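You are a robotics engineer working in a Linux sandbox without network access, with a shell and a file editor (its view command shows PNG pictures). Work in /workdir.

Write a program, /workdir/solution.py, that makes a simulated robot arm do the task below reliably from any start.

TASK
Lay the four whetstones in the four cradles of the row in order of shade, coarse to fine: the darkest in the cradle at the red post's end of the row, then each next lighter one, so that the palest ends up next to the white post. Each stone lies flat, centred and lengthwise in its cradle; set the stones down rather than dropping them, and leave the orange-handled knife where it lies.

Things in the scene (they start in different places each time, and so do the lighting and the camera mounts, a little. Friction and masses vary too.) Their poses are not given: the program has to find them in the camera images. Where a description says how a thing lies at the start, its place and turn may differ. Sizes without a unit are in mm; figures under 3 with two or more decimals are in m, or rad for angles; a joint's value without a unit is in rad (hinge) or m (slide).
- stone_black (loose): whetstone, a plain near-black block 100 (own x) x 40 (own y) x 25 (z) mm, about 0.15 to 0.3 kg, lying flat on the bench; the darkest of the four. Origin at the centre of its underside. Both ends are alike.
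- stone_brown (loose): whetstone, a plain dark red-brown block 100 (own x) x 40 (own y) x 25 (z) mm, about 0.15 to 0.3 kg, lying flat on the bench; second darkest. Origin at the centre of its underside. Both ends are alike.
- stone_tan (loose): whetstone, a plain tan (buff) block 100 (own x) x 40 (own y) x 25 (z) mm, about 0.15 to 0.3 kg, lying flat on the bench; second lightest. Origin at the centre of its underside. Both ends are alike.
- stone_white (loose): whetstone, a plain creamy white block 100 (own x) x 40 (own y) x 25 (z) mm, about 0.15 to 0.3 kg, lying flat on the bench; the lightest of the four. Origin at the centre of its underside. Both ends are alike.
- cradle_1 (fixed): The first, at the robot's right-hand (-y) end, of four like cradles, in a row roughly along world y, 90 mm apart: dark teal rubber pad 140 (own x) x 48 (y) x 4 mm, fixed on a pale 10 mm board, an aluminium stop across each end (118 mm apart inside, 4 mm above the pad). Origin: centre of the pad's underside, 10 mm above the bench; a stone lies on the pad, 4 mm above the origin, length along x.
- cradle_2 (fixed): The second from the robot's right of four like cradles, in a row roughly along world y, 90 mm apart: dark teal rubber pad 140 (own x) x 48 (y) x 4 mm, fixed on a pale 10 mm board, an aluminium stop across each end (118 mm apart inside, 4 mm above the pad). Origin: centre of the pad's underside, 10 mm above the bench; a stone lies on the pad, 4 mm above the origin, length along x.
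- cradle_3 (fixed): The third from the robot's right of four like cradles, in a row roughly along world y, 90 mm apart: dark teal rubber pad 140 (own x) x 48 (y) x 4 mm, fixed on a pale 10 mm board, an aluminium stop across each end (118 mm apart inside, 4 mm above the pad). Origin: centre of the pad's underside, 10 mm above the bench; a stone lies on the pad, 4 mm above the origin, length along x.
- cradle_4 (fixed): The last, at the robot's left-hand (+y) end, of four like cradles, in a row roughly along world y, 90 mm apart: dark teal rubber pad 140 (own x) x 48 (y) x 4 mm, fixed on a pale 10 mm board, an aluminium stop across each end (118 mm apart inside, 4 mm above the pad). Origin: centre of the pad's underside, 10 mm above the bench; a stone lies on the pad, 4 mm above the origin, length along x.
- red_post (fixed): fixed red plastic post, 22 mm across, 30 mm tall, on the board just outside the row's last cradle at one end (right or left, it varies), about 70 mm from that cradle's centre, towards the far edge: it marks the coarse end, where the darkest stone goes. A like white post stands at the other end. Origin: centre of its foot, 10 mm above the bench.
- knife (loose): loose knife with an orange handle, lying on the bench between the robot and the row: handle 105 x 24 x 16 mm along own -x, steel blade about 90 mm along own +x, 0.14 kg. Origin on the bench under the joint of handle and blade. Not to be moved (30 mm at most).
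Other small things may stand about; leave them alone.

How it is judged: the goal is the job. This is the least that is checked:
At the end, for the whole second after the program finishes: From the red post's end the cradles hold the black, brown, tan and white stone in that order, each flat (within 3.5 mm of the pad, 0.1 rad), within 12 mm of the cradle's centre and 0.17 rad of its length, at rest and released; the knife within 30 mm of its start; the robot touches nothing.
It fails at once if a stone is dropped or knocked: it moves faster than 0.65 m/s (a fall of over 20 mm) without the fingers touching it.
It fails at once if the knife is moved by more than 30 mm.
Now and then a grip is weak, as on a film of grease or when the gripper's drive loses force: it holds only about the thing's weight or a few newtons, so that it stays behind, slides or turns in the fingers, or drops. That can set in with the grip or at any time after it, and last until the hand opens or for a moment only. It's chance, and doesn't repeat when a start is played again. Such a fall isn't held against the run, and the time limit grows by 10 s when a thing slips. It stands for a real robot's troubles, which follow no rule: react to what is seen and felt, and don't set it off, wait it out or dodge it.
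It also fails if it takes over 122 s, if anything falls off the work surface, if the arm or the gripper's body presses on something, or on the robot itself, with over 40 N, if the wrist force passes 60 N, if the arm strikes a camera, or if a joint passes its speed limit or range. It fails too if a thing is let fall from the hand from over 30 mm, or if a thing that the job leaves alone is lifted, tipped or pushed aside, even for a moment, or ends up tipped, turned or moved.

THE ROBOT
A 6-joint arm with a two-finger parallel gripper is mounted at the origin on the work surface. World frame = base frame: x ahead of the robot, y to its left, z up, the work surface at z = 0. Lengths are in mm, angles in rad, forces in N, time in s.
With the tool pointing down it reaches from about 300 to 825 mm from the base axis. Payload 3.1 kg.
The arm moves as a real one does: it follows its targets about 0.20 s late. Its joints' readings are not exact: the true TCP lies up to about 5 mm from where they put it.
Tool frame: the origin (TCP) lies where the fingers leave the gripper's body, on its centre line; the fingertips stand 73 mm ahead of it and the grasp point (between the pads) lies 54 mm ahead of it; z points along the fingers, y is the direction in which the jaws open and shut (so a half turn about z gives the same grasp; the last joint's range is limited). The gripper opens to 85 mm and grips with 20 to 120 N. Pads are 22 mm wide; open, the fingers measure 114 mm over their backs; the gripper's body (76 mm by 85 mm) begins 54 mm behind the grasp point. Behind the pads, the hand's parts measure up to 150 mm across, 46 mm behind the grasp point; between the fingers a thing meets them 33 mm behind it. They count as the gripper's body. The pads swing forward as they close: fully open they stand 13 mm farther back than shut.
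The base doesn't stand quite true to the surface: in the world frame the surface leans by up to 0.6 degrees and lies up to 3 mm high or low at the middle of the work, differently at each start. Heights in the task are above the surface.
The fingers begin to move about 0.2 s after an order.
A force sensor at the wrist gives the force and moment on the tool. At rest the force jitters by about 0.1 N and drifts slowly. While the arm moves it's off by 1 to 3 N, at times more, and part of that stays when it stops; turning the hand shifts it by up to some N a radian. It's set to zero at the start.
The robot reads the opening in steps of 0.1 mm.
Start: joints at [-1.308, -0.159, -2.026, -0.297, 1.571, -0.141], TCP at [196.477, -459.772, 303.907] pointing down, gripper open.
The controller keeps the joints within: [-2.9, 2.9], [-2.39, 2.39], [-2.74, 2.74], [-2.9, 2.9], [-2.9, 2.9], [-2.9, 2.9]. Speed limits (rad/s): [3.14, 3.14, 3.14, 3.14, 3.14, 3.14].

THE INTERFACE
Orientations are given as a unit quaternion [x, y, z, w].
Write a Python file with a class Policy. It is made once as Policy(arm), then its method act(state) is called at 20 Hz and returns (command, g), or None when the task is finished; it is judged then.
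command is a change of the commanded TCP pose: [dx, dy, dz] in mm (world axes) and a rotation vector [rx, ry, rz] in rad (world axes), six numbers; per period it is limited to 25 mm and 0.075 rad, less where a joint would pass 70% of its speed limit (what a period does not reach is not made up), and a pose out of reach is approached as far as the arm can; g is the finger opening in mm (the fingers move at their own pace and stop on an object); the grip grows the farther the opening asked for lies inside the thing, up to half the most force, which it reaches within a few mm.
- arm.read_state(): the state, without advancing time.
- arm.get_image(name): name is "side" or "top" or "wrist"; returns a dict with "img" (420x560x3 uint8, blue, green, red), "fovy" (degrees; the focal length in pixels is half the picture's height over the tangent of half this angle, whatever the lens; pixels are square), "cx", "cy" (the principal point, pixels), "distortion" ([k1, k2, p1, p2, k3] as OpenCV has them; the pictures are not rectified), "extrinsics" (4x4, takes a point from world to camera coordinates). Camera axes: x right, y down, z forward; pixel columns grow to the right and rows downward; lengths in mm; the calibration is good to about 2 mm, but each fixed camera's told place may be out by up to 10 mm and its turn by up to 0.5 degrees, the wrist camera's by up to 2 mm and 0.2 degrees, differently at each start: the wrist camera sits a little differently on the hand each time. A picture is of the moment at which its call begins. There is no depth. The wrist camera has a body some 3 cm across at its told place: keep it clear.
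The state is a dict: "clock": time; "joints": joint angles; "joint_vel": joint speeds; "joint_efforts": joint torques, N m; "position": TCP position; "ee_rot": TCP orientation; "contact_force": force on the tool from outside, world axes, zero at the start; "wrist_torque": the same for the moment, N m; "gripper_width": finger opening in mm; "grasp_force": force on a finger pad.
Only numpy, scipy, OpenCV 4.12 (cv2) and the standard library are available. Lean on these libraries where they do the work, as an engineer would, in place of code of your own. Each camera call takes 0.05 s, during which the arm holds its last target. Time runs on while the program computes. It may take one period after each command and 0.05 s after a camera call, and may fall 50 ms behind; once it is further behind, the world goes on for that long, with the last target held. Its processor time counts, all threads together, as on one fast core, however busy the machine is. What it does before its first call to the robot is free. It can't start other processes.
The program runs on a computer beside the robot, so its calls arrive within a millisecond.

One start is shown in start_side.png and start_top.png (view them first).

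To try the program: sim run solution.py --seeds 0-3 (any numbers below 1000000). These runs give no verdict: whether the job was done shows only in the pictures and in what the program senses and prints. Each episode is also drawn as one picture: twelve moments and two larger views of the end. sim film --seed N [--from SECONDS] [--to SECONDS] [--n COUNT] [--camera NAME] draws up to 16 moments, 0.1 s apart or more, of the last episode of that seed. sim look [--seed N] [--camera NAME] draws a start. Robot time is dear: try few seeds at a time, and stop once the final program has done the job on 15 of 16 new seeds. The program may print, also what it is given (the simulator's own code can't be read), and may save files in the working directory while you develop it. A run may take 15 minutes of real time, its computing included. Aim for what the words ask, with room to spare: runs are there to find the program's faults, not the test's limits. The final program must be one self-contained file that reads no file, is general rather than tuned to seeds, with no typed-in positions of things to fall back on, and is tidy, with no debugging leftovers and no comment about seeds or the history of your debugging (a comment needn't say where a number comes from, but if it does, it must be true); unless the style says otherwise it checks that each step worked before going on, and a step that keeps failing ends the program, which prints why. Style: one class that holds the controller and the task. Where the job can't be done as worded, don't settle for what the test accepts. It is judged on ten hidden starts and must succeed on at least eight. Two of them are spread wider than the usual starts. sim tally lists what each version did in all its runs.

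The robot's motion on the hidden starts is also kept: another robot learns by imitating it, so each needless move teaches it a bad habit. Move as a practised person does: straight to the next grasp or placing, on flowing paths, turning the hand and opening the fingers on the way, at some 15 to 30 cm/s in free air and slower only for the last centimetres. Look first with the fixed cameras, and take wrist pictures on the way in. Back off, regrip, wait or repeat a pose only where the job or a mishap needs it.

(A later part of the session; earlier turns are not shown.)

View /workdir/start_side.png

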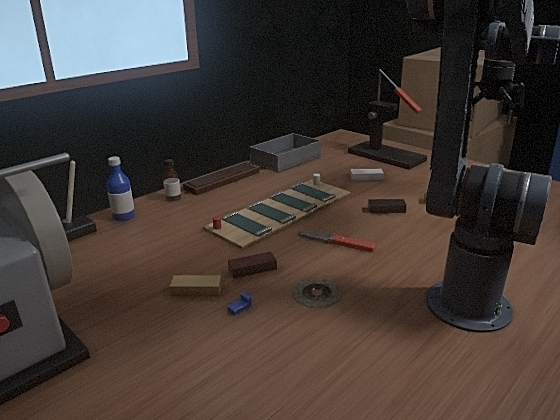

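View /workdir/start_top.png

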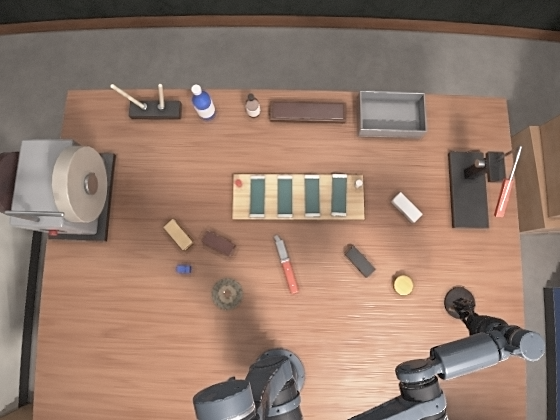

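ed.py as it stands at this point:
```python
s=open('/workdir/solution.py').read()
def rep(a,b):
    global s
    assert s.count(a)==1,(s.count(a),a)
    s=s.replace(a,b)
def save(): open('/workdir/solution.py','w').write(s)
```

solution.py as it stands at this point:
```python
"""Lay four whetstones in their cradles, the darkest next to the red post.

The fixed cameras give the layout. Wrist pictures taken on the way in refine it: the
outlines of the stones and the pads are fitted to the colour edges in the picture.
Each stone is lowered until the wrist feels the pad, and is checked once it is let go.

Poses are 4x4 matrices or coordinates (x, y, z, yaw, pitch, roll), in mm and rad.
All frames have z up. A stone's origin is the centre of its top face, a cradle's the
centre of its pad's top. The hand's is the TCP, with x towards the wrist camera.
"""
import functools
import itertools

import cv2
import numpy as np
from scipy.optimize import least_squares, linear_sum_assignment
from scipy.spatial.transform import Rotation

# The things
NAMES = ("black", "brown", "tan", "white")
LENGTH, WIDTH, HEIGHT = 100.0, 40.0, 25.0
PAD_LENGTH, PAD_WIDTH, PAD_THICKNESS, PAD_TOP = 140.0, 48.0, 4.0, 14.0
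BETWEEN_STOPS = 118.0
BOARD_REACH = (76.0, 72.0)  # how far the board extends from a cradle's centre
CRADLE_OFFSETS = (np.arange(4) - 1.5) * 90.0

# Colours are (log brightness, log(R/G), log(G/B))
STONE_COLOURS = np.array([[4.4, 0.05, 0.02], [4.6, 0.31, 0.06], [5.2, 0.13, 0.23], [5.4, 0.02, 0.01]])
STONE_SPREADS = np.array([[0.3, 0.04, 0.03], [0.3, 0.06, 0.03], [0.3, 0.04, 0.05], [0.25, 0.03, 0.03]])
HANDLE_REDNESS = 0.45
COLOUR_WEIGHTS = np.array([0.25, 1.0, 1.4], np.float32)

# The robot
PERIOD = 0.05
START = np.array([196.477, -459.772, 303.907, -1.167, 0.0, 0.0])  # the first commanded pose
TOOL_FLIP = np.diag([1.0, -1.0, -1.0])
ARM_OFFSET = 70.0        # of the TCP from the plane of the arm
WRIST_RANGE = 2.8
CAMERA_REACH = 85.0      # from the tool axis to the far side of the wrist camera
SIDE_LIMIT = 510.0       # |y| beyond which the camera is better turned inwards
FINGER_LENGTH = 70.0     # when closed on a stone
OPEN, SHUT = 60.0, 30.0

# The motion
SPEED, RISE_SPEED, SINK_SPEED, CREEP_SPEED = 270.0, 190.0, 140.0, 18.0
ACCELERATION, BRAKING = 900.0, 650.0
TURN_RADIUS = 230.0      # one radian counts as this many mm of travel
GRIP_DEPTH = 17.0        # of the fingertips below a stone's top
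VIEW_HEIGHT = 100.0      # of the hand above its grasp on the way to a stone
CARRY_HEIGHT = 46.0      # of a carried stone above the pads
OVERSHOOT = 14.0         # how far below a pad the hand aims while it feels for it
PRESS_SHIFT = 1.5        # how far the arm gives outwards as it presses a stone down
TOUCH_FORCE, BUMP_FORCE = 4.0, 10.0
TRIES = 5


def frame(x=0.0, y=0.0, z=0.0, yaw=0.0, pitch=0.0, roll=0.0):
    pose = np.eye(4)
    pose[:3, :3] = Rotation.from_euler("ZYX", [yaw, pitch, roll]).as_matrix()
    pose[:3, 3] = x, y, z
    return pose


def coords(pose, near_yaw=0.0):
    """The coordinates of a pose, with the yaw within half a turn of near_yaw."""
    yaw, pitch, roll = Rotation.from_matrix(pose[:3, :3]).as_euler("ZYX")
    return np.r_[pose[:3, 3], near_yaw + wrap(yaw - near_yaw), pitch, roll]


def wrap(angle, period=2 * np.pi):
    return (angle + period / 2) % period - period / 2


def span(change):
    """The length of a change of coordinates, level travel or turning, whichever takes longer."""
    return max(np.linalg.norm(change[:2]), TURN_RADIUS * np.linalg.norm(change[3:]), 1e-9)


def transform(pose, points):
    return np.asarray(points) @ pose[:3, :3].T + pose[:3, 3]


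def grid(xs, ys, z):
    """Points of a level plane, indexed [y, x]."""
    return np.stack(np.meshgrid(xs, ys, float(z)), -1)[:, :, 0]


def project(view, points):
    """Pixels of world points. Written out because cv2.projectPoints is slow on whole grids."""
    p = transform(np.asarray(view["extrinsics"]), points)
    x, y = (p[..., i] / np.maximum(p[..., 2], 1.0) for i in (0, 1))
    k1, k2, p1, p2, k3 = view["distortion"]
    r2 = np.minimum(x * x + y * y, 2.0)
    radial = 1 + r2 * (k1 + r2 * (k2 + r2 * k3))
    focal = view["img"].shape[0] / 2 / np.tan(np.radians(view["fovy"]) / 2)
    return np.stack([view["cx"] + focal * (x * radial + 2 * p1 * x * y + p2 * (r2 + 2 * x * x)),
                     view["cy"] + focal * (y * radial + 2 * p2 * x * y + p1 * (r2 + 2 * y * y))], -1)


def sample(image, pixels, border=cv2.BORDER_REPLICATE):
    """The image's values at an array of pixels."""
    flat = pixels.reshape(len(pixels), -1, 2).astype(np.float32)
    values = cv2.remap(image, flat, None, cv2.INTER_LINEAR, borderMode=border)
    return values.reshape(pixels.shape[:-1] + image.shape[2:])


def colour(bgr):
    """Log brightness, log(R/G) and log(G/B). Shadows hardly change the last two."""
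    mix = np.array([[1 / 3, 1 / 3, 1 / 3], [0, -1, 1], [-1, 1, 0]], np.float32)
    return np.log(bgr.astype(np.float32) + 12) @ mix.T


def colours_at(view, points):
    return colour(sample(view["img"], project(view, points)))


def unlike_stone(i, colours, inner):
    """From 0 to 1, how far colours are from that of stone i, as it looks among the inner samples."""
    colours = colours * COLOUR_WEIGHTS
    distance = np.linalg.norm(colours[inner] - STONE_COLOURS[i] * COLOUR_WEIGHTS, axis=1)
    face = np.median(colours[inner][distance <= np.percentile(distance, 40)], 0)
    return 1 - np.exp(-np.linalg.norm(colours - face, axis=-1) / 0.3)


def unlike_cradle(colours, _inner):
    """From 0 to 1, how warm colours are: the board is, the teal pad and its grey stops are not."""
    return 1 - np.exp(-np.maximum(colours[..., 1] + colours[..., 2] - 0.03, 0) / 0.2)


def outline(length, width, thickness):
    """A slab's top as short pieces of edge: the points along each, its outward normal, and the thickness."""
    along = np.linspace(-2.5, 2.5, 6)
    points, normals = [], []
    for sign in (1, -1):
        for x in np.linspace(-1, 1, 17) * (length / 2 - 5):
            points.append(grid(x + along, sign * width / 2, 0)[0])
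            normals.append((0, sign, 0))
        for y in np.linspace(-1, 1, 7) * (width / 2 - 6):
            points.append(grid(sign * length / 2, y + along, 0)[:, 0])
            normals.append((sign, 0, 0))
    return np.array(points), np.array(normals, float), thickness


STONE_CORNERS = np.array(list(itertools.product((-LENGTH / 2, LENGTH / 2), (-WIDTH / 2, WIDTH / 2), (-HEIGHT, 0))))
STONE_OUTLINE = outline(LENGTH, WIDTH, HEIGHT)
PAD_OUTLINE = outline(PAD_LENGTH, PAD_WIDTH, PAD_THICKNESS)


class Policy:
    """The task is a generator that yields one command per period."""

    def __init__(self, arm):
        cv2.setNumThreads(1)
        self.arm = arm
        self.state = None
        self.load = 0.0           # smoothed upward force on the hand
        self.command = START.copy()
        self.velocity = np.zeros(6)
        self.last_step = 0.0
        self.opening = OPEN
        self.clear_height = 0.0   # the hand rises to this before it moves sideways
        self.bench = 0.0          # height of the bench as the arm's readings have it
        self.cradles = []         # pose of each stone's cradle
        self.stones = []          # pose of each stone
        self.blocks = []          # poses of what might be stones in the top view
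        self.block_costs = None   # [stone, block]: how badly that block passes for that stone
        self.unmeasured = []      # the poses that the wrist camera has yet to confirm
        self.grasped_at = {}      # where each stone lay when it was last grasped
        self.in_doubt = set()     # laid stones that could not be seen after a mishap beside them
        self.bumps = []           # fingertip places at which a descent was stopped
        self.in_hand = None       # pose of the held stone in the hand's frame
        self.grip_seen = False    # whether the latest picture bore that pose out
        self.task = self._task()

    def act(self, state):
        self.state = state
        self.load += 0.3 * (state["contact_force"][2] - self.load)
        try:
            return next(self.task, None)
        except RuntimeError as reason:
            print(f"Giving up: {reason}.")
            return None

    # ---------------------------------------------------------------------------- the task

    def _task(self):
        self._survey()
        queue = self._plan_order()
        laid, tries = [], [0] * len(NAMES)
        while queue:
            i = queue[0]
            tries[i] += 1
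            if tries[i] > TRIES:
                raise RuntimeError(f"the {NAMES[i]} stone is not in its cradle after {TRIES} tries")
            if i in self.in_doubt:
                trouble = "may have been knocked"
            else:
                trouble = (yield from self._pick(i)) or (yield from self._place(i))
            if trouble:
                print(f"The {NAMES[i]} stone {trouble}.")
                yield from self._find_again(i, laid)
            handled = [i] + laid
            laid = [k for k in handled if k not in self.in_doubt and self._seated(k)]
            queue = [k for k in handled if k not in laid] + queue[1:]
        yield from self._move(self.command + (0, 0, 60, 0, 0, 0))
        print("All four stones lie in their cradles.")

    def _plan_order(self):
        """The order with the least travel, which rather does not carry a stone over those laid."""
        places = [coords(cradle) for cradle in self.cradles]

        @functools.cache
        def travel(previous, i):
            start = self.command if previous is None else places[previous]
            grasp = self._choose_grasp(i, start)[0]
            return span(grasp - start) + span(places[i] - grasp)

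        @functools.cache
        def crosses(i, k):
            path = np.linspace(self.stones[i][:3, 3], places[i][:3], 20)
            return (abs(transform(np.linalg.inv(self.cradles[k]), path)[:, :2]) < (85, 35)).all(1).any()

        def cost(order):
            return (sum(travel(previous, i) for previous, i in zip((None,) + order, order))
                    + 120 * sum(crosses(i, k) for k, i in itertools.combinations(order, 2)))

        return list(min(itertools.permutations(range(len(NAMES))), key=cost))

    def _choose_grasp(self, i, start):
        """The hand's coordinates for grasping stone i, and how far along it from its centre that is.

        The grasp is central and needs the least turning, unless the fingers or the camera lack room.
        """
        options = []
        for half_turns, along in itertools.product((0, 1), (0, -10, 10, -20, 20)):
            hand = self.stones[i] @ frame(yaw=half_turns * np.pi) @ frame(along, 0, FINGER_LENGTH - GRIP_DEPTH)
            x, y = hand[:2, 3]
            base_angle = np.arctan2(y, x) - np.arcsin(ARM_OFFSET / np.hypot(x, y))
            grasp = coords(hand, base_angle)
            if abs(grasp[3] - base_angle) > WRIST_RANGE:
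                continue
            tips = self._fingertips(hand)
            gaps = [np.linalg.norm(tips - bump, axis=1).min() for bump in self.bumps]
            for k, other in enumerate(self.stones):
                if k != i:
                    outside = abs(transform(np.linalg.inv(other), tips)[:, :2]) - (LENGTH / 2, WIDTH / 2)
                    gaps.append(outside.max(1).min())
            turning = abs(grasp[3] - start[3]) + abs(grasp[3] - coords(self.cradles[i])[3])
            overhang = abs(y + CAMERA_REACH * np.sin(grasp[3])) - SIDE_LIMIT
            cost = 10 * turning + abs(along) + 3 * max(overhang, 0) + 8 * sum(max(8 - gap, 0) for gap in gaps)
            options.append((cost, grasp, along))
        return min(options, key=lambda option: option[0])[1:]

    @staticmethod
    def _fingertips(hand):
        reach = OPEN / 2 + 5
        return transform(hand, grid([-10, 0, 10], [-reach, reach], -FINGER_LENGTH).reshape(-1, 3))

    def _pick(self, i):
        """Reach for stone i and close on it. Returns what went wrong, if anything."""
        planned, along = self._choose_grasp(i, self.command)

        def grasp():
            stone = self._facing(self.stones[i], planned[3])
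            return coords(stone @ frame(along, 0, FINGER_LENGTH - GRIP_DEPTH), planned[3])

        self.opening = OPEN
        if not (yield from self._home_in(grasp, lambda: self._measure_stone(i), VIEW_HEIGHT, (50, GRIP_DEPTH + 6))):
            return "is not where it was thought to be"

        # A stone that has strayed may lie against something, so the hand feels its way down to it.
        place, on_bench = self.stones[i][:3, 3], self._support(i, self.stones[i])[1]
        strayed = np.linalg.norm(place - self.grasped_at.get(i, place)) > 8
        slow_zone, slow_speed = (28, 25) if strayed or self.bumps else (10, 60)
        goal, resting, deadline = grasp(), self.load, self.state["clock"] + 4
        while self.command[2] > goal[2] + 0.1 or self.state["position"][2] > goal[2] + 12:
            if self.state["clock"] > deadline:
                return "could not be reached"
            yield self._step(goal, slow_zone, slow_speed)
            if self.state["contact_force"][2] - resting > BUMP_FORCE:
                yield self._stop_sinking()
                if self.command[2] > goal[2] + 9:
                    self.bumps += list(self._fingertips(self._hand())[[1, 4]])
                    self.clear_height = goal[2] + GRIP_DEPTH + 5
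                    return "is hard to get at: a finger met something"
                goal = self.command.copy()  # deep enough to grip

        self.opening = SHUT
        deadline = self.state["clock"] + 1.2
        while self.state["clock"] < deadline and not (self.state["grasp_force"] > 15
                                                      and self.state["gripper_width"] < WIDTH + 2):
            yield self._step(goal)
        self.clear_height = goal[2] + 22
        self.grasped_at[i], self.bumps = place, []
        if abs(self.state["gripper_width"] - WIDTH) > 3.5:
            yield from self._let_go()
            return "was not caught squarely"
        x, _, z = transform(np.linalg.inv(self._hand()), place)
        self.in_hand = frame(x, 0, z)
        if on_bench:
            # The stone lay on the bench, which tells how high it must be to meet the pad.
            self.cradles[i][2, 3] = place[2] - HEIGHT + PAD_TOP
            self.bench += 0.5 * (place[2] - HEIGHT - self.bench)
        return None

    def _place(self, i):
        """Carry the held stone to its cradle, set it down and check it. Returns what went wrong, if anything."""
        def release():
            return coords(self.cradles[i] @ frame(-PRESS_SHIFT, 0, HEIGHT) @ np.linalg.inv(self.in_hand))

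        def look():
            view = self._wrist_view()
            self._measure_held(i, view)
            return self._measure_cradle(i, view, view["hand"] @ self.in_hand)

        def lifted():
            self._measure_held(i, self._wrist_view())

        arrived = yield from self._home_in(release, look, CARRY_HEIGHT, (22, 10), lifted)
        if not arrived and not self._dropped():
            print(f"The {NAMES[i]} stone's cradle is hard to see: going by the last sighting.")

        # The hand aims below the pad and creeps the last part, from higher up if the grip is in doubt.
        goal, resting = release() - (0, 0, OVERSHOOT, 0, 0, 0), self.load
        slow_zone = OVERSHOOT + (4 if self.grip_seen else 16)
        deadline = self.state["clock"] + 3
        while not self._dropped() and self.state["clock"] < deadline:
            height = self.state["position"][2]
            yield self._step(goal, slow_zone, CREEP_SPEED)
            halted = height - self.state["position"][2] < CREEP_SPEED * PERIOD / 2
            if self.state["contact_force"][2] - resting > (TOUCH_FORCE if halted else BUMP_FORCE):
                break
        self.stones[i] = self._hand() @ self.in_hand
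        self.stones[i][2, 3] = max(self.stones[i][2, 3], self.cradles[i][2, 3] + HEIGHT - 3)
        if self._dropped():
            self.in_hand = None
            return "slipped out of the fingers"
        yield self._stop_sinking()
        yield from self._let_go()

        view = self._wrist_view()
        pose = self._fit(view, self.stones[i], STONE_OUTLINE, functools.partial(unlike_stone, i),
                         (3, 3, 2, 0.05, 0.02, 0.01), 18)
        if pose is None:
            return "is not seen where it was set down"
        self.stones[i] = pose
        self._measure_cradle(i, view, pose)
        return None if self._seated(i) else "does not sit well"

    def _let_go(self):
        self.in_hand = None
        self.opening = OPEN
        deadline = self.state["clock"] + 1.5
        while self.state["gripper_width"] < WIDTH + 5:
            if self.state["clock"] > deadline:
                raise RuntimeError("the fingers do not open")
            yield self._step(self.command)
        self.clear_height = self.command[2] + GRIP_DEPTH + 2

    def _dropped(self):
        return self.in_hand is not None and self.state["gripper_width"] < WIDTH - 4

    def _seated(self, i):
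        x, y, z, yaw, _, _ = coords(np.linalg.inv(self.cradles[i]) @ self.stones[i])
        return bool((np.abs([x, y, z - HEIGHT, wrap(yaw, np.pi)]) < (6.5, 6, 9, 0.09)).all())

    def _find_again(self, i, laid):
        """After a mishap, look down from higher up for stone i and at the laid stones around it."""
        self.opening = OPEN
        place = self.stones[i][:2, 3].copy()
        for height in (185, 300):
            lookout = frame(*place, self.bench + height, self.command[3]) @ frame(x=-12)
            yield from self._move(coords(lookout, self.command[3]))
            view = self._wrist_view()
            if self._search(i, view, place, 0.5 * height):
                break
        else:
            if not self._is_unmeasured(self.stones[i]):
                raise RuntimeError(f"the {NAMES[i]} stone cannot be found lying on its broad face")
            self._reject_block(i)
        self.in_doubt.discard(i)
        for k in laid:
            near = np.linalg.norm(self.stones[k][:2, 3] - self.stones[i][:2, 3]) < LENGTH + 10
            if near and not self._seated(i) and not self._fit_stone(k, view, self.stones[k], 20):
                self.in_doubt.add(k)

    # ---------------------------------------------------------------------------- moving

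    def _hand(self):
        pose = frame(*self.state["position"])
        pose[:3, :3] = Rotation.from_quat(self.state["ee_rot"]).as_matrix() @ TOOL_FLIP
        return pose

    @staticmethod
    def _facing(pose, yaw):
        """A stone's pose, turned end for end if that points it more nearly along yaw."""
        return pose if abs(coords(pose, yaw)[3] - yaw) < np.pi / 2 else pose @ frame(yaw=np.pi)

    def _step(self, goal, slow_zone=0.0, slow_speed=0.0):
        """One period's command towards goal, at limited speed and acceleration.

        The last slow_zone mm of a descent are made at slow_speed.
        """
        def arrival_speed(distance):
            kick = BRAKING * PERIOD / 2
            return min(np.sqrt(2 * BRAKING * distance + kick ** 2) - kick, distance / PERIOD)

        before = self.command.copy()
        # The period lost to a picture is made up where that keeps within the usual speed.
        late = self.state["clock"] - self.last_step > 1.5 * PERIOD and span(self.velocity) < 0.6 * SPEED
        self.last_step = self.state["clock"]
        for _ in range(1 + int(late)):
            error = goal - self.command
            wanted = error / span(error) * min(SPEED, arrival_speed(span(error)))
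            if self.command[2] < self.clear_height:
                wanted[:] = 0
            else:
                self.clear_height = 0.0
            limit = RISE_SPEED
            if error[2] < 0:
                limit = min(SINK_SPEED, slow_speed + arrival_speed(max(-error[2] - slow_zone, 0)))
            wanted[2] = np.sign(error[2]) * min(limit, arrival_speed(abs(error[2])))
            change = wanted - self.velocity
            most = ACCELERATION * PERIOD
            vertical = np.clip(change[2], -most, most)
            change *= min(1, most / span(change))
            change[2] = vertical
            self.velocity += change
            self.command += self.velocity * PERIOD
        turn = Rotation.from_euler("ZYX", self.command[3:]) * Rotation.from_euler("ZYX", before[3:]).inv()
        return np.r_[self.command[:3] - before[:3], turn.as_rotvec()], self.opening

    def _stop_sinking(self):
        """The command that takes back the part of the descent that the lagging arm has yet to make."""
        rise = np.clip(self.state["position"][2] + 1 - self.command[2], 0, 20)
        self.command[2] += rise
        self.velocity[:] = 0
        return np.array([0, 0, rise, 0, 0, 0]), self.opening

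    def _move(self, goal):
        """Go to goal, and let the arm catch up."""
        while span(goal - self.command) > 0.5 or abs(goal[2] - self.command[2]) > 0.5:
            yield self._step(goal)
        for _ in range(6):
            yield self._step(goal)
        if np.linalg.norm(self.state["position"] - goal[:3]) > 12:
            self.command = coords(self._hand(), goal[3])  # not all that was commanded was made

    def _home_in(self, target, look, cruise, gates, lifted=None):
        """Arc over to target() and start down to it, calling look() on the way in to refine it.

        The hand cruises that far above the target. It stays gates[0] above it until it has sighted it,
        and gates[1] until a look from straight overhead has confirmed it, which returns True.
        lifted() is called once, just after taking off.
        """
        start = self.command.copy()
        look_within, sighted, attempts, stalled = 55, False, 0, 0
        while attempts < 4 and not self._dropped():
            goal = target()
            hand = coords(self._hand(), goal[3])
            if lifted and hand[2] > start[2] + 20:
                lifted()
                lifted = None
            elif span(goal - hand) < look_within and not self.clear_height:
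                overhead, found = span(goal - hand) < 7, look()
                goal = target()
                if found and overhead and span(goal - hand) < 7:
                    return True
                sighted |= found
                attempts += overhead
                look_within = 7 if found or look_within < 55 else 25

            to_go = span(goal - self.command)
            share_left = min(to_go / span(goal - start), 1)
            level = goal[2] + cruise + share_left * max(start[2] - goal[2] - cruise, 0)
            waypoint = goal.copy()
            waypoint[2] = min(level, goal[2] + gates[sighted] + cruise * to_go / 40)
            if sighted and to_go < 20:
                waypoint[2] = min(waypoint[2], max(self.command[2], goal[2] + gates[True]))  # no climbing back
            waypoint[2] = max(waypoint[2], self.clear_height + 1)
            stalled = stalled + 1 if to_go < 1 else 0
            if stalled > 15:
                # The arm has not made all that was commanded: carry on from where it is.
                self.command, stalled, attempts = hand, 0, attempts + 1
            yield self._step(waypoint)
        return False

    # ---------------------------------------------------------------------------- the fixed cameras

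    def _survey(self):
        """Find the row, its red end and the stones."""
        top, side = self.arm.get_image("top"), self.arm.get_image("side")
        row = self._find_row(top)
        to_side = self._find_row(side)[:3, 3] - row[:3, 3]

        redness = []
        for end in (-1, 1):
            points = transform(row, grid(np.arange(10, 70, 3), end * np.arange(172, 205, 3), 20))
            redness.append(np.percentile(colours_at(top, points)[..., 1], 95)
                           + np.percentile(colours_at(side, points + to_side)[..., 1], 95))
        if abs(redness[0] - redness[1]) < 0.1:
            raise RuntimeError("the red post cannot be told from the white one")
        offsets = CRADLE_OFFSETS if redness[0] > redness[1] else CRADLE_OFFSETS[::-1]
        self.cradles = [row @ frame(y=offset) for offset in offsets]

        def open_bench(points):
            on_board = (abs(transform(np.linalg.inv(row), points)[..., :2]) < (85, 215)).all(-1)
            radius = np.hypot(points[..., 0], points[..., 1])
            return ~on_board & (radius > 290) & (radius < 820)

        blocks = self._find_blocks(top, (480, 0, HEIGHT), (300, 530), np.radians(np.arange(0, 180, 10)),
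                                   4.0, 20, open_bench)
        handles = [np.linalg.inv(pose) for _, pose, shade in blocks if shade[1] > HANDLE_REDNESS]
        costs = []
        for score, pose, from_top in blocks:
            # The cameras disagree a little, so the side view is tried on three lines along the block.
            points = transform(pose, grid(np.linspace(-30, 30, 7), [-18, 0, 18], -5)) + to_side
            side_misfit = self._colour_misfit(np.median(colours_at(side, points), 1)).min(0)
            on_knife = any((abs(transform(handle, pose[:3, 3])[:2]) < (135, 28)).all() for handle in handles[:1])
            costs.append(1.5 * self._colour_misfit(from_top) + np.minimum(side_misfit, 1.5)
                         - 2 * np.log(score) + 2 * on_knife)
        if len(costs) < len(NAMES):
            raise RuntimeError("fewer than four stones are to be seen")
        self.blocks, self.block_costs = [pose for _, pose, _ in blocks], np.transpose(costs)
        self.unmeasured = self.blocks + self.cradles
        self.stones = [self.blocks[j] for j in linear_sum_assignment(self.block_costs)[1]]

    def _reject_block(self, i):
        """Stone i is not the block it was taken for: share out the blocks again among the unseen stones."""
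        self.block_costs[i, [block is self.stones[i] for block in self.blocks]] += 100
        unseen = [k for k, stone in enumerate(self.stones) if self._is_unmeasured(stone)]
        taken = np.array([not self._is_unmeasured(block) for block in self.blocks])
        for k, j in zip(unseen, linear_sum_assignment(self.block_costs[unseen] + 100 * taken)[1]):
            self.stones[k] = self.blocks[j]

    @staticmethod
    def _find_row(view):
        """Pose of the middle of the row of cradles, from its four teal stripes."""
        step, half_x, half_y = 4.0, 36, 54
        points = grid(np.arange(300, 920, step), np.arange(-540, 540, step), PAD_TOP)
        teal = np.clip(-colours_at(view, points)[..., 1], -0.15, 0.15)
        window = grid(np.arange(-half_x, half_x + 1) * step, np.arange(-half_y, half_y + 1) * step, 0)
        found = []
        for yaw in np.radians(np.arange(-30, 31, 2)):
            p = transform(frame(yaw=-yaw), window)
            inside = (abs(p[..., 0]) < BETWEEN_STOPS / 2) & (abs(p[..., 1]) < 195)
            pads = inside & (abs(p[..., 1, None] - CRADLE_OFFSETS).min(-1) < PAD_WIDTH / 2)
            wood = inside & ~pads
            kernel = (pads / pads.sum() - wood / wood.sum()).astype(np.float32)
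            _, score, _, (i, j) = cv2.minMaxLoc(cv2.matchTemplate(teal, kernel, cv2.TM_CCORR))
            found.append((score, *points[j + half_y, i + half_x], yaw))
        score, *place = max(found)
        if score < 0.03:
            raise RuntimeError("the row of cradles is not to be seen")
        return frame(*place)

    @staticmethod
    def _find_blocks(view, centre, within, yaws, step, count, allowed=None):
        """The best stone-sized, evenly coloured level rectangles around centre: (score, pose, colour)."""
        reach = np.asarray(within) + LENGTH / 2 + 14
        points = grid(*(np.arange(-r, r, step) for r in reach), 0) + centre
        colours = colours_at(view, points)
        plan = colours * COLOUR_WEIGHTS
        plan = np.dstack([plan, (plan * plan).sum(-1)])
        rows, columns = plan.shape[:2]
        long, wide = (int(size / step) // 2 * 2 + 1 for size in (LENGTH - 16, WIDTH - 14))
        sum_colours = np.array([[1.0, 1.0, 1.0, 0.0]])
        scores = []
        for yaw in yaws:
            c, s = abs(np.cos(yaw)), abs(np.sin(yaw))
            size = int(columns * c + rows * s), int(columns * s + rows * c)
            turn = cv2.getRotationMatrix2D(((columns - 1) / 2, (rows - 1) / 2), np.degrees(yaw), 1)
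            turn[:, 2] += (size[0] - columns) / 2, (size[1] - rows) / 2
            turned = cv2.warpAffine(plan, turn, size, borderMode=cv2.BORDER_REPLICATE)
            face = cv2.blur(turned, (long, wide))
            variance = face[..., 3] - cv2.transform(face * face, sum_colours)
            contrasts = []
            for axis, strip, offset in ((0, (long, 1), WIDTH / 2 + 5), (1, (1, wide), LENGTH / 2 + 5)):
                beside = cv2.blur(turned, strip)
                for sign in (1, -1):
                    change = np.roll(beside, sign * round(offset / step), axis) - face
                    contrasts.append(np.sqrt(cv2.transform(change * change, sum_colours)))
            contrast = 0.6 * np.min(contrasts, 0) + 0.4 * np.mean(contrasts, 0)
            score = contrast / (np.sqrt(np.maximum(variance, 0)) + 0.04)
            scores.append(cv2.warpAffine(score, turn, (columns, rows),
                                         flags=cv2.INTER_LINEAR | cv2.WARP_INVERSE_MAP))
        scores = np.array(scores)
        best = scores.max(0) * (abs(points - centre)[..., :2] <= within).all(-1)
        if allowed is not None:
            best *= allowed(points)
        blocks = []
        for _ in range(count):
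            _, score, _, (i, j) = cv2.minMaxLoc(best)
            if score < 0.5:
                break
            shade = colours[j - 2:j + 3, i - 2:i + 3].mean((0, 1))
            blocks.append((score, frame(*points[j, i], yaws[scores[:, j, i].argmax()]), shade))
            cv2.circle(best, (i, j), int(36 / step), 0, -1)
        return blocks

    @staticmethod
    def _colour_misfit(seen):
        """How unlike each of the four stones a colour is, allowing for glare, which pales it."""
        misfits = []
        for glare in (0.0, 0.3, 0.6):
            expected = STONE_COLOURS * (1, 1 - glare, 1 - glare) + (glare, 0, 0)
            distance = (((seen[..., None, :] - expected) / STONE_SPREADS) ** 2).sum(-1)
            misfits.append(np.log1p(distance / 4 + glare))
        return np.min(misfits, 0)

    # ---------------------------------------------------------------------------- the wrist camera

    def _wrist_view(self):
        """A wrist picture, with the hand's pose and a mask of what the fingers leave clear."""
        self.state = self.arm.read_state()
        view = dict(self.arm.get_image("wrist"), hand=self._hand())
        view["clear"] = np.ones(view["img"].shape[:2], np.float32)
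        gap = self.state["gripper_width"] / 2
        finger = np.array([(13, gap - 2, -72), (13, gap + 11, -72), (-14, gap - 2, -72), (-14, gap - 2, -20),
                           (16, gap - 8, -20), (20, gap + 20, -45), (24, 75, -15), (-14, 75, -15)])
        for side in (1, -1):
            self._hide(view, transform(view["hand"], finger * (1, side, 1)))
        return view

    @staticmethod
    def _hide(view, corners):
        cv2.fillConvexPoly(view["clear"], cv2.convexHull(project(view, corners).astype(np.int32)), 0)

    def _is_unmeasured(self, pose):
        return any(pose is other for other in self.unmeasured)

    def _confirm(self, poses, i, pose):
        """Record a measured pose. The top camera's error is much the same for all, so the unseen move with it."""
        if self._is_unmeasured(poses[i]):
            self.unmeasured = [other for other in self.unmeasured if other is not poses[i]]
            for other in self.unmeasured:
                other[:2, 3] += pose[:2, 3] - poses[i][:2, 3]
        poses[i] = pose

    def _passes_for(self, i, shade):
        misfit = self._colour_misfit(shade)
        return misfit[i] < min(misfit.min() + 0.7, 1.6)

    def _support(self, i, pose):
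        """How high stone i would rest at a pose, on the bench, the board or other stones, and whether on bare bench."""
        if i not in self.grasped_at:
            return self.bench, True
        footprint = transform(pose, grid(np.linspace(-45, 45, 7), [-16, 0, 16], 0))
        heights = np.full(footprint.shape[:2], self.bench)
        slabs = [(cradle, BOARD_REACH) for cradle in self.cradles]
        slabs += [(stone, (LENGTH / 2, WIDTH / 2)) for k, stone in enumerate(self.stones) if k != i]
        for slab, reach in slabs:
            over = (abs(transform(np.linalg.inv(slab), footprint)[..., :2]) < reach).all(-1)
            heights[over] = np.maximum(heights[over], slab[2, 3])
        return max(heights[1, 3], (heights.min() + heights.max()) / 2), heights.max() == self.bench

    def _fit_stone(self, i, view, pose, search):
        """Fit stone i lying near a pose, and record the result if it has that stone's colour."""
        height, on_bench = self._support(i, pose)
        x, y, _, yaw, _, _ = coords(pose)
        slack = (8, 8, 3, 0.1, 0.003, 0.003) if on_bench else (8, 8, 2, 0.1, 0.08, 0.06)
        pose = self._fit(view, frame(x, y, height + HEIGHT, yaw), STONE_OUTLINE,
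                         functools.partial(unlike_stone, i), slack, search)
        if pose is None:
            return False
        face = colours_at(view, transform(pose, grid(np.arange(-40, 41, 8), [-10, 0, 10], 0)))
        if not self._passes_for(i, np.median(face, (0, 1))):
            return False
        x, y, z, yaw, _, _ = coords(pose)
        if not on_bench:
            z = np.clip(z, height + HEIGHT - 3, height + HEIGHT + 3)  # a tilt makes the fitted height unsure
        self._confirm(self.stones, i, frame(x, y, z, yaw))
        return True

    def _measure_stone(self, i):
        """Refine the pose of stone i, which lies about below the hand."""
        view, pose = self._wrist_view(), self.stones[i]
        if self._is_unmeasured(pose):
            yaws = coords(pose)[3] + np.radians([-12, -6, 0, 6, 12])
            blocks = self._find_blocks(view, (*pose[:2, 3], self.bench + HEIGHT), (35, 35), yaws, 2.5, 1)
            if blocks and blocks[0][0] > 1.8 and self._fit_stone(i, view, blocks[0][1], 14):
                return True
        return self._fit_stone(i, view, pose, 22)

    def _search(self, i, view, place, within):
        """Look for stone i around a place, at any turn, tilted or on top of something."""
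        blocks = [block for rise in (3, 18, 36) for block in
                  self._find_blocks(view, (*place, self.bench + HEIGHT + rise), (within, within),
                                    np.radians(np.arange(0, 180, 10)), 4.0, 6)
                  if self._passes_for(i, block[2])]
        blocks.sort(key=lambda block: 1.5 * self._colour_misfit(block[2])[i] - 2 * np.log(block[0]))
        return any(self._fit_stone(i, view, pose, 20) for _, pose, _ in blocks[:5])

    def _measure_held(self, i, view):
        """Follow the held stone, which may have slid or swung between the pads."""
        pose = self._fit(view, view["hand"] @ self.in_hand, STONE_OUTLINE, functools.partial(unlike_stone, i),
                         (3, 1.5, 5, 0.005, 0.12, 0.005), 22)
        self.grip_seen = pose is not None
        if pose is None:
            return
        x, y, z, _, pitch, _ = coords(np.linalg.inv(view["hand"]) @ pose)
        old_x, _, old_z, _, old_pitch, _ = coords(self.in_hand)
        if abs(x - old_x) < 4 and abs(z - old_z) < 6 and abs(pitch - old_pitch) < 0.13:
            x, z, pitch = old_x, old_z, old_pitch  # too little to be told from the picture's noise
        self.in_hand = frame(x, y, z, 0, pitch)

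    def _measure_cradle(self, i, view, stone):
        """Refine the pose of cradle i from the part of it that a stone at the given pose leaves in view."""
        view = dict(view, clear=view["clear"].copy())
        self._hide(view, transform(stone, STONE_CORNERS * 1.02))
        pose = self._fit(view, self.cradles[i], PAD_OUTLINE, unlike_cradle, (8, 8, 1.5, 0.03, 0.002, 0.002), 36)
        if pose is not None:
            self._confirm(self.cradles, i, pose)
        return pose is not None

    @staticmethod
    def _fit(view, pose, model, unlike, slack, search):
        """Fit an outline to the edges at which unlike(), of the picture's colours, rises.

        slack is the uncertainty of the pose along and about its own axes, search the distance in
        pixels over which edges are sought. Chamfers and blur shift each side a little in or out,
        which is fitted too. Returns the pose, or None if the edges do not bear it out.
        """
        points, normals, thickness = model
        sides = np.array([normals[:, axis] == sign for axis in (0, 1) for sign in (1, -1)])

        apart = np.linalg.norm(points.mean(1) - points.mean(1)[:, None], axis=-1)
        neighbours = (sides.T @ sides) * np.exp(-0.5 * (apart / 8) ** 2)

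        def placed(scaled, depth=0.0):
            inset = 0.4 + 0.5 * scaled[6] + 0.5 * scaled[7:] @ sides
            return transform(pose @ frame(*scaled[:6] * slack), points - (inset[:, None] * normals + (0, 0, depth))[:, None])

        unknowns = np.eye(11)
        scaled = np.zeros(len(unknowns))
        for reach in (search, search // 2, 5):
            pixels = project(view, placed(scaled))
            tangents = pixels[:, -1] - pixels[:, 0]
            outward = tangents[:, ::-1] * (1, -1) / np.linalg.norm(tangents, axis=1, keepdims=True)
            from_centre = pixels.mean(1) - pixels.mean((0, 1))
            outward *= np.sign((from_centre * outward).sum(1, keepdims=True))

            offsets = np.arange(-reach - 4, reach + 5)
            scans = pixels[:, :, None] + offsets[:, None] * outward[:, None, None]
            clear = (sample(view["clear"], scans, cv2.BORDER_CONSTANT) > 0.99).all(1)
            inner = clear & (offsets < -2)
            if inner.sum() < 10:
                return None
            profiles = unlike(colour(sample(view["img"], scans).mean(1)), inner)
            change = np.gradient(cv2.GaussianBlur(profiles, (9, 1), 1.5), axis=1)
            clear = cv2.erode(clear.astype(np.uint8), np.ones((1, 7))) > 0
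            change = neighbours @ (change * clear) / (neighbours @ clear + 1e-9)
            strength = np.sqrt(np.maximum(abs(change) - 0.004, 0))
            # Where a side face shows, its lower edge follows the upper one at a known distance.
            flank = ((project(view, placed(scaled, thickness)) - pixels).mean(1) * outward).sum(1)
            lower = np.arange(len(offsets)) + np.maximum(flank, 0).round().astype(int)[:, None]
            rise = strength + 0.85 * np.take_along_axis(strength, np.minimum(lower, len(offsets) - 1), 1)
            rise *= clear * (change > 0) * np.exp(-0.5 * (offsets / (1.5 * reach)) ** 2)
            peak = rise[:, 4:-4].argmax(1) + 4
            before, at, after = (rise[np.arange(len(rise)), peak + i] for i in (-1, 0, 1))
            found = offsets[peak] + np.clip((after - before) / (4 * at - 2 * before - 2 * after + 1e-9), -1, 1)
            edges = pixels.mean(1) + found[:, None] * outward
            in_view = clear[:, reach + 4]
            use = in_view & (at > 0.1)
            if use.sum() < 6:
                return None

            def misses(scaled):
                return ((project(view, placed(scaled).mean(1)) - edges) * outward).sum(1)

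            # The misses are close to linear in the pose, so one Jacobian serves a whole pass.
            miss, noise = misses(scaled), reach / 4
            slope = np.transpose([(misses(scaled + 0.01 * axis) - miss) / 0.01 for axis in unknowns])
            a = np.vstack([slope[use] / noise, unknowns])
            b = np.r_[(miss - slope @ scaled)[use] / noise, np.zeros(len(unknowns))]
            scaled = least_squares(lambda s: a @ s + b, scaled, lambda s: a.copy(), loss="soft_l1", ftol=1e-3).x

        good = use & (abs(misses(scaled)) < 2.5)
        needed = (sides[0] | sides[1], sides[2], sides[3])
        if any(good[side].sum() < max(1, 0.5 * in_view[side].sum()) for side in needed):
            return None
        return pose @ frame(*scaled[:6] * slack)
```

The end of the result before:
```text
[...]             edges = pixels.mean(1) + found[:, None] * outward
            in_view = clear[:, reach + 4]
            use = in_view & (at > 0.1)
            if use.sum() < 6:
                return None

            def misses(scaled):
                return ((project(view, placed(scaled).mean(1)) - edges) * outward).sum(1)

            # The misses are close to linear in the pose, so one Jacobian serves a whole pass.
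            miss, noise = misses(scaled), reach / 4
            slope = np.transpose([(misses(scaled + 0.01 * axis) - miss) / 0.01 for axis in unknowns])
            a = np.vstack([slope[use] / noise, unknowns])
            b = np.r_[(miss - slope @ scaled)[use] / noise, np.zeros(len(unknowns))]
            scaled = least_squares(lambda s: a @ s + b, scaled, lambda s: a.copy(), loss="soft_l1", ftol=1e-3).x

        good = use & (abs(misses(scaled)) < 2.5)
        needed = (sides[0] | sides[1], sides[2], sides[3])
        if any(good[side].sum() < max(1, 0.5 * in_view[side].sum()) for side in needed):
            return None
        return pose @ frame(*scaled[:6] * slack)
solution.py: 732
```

```bash
cd /workdir; python3 - <<'E'
from ed import *
rep("misfit.min() + 0.7, 1.6","misfit.min() + 0.9, 1.6")
rep('''        blocks = [block for rise in (3, 18, 36) for block in''','''        def is_other_stone(pose):
            return any(np.linalg.norm(pose[:2, 3] - other[:2, 3]) < 28 and abs(pose[:3, 0] @ other[:3, 0]) > 0.9
                       for k, other in enumerate(self.stones) if k != i)

        blocks = [block for rise in (3, 18, 36) for block in''')
rep("if self._passes_for(i, block[2])]","if self._passes_for(i, block[2]) and not is_other_stone(block[1])]")
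rep("1.5 * self._colour_misfit(block[2])[i] - 2 * np.log(block[0]))","self._colour_misfit(block[2])[i] - np.log(min(block[0], 3.5)))")
rep('''        self.opening = SHUT
        deadline = self.state["clock"] + 1.2
        while self.state["clock"] < deadline and not (self.state["grasp_force"] > 15
                                                      and self.state["gripper_width"] < WIDTH + 2):
            yield self._step(goal)
''','''        yield from self._close(goal)
''')
rep('''    def _let_go(self):
''','''    def _close(self, goal):
        """Close the fingers until they come to rest, while the hand settles at goal."""
        self.opening = SHUT
        deadline = self.state["clock"] + 1.2
        while self.state["clock"] < deadline:
            before = self.state["gripper_width"]
            yield self._step(goal)
            width = self.state["gripper_width"]
            if width < WIDTH + 2 and (self.state["grasp_force"] > 15 or before - width < 0.3):
                return

    def _let_go(self):
''')
rep('''            return transform(pose @ frame(*scaled[:6] * slack), points - (inset[:, None] * normals + (0, 0, depth))[:, None])
''','''            shift = inset[:, None] * normals + (0, 0, depth)
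            return transform(pose @ frame(*scaled[:6] * slack), points - shift[:, None])
''')
rep('''for sign in (1, -1)])

        apart''','''for sign in (1, -1)])
        apart''')
rep('''        def placed(scaled, depth=0.0):
''','''        def placed(scaled, depth=0.0):
            """The outline for unknowns in units of their uncertainty: six of pose, one common inset, one a side."""
''')
rep('''"""The order with the least travel, which rather does not carry a stone over those laid."""''','''"""The order with the least travel, counting it as a detour to carry a stone over one that is laid."""''')
save()
E
cat > inject2.py <<'E'

_Dev=Policy
class Policy(_Dev):
    def _survey(s):
        super()._survey(); s.stones[0],s.stones[1]=s.stones[1],s.stones[0]; s.block_costs[[0,1]]=s.block_costs[[1,0]]
E
cat solution.py tail.py inject2.py > devi.py; sim run devi.py --seeds 17; cat solution.py tail.py > dev.py; sim run dev.py --seeds 15;  sim run dev.py --seeds 41; sed -n 322,425p solution.py
```

```text
seed 17: ran (25.79 s, 0.19 s of it while the program computed)
  peaks (forces smoothed over 0.04 s; joint_speed as a share of its limit): {'wrist_N': 12.63, 'joint_speed': 0.54}
  printed:
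    5.0 white from [ 417.83 -376.34   21.78    2.68] inhand [ -0.53   0.09 -54.25   0.  ] touch dz 1.0 rel [-0.35 -0.84 25.45 -0.29]
    10.9 tan from [ 391.51 -172.02   23.36    1.69] inhand [  0.07   0.46 -54.09   0.  ] touch dz -0.3 rel [ 1.14 -0.65 23.9   0.08]
    17.2 black from [399.09 230.69  25.51   1.64] inhand [  0.68  -0.46 -54.32   0.  ] touch dz -1.7 rel [ 0.15  0.6  22.71  0.11]
    23.6 brown from [554.1  418.26  25.13   0.59] inhand [ -0.42   0.24 -54.     0.  ] touch dz -3.1 rel [-1.18 -0.39 22.56 -0.12]
    All four stones lie in their cradles.
    key 4096058370
seed 17 drawn, picture: /workdir/pics/film_16_17.png
1 run
seed 15: ran (25.07 s, 0.17 s of it while the program computed)
  peaks (forces smoothed over 0.04 s; joint_speed as a share of its limit): {'wrist_N': 10.81, 'joint_speed': 0.41}
  printed:
    6.2 black from [ 382.77 -240.09   16.32    1.14] inhand [  0.84   1.47 -53.94   0.  ] touch dz 2.3 rel [ 2.41  2.2  26.7   0.56]
    12.8 white from [482.66 383.59  21.72   0.36] inhand [ -0.48   1.62 -53.73   0.  ] touch dz -3.4 rel [ 0.74 -0.63 22.13  0.02]
    17.8 brown from [ 550.34 -279.92   17.49    0.11] inhand [ -0.03   1.71 -54.3    0.  ] touch dz 2.5 rel [-0.09  3.1  26.78  0.36]
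    22.9 tan from [422.01  79.81  19.6    2.83] inhand [ -1.59   1.82 -54.36   0.  ] touch dz -1.6 rel [ 1.51  0.17 23.17  0.05]
    All four stones lie in their cradles.
    key 1377159383
seed 15 drawn, picture: /workdir/pics/film_17_15.png
1 run
seed 41: ran (30.44 s, 0.19 s of it while the program computed)
  peaks (forces smoothed over 0.04 s; joint_speed as a share of its limit): {'wrist_N': 13.52, 'joint_speed': 0.28}
  printed:
    6.0 tan from [ 495.03 -387.9    25.73    1.9 ] inhand [ -0.05  -0.35 -53.93   0.  ] touch dz -3.0 rel [-0.14 -3.3  22.41 -0.47]
      t=10.89 fit failed pad=True slack=(8, 8, 1.5, 0.03, 0.002, 0.002)
      t=10.99 fit failed pad=True slack=(8, 8, 1.5, 0.03, 0.002, 0.002)
      t=11.09 fit failed pad=True slack=(8, 8, 1.5, 0.03, 0.002, 0.002)
      t=11.19 fit failed pad=True slack=(8, 8, 1.5, 0.03, 0.002, 0.002)
    The black stone's cradle is hard to see: going by the last sighting.
      t=12.09 fit failed pad=True slack=(8, 8, 1.5, 0.03, 0.002, 0.002)
    12.1 black from [ 472.44 -204.92   24.43    1.92] inhand [ -0.59  -0.45 -54.41   0.  ] touch dz 6.3 rel [ 4.4  -2.61 30.18 -0.46]
    17.6 brown from [422.7  284.85  24.55   1.27] inhand [ -1.18  -0.18 -54.26   0.  ] touch dz 2.1 rel [ 0.08 -1.4  25.97 -0.45]
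    23.3 white from [419.14 125.72  24.47   0.92] inhand [ -1.28  -0.14 -54.45   0.  ] touch dz 1.7 rel [ 0.68 -1.49 26.23 -0.02]
    28.3 black from [628.83 116.59  38.55   0.09] inhand [ -0.12  -0.02 -53.34   0.  ] touch dz -0.9 rel [ 0.11 -0.05 23.1   0.32]
    All four stones lie in their cradles.
    key 893604281
seed 41 drawn, picture: /workdir/pics/film_18_41.png
1 run
        deadline = self.state["clock"] + 3
        while not self._dropped() and self.state["clock"] < deadline:
            height = self.state["position"][2]
            yield self._step(goal, slow_zone, CREEP_SPEED)
            halted = height - self.state["position"][2] < CREEP_SPEED * PERIOD / 2
            if self.state["contact_force"][2] - resting > (TOUCH_FORCE if halted else BUMP_FORCE):
                break
        self.stones[i] = self._hand() @ self.in_hand
        self.stones[i][2, 3] = max(self.stones[i][2, 3], self.cradles[i][2, 3] + HEIGHT - 3)
        if self._dropped():
            self.in_hand = None
            return "slipped out of the fingers"
        yield self._stop_sinking()
        yield from self._let_go()

        view = self._wrist_view()
        pose = self._fit(view, self.stones[i], STONE_OUTLINE, functools.partial(unlike_stone, i),
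                         (3, 3, 2, 0.05, 0.02, 0.01), 18)
        if pose is None:
            return "is not seen where it was set down"
        self.stones[i] = pose
        self._measure_cradle(i, view, pose)
        return None if self._seated(i) else "does not sit well"

    def _close(self, goal):
        """Close the fingers until they come to rest, while the hand settles at goal."""
        self.opening = SHUT
        deadline = self.state["clock"] + 1.2
        while self.state["clock"] < deadline:
            before = self.state["gripper_width"]
            yield self._step(goal)
            width = self.state["gripper_width"]
            if width < WIDTH + 2 and (self.state["grasp_force"] > 15 or before - width < 0.3):
                return

    def _let_go(self):
        self.in_hand = None
        self.opening = OPEN
        deadline = self.state["clock"] + 1.5
        while self.state["gripper_width"] < WIDTH + 5:
            if self.state["clock"] > deadline:
                raise RuntimeError("the fingers do not open")
            yield self._step(self.command)
        self.clear_height = self.command[2] + GRIP_DEPTH + 2

    def _dropped(self):
        return self.in_hand is not None and self.state["gripper_width"] < WIDTH - 4

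    def _seated(self, i):
        x, y, z, yaw, _, _ = coords(np.linalg.inv(self.cradles[i]) @ self.stones[i])
        return bool((np.abs([x, y, z - HEIGHT, wrap(yaw, np.pi)]) < (6.5, 6, 9, 0.09)).all())

    def _find_again(self, i, laid):
        """After a mishap, look down from higher up for stone i and at the laid stones around it."""
        self.opening = OPEN
        place = self.stones[i][:2, 3].copy()
        for height in (185, 300):
            lookout = frame(*place, self.bench + height, self.command[3]) @ frame(x=-12)
            yield from self._move(coords(lookout, self.command[3]))
            view = self._wrist_view()
            if self._search(i, view, place, 0.5 * height):
                break
        else:
            if not self._is_unmeasured(self.stones[i]):
                raise RuntimeError(f"the {NAMES[i]} stone cannot be found lying on its broad face")
            self._reject_block(i)
        self.in_doubt.discard(i)
        for k in laid:
            near = np.linalg.norm(self.stones[k][:2, 3] - self.stones[i][:2, 3]) < LENGTH + 10
            if near and not self._seated(i) and not self._fit_stone(k, view, self.stones[k], 20):
                self.in_doubt.add(k)

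    # ---------------------------------------------------------------------------- moving

    def _hand(self):
        pose = frame(*self.state["position"])
        pose[:3, :3] = Rotation.from_quat(self.state["ee_rot"]).as_matrix() @ TOOL_FLIP
        return pose

    @staticmethod
    def _facing(pose, yaw):
        """A stone's pose, turned end for end if that points it more nearly along yaw."""
        return pose if abs(coords(pose, yaw)[3] - yaw) < np.pi / 2 else pose @ frame(yaw=np.pi)

    def _step(self, goal, slow_zone=0.0, slow_speed=0.0):
        """One period's command towards goal, at limited speed and acceleration.

        The last slow_zone mm of a descent are made at slow_speed.
        """
        def arrival_speed(distance):
            kick = BRAKING * PERIOD / 2
            return min(np.sqrt(2 * BRAKING * distance + kick ** 2) - kick, distance / PERIOD)

        before = self.command.copy()
        # The period lost to a picture is made up where that keeps within the usual speed.
        late = self.state["clock"] - self.last_step > 1.5 * PERIOD and span(self.velocity) < 0.6 * SPEED
        self.last_step = self.state["clock"]
        for _ in range(1 + int(late)):
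            error = goal - self.command
            wanted = error / span(error) * min(SPEED, arrival_speed(span(error)))
            if self.command[2] < self.clear_height:
                wanted[:] = 0
            else:
                self.clear_height = 0.0
```

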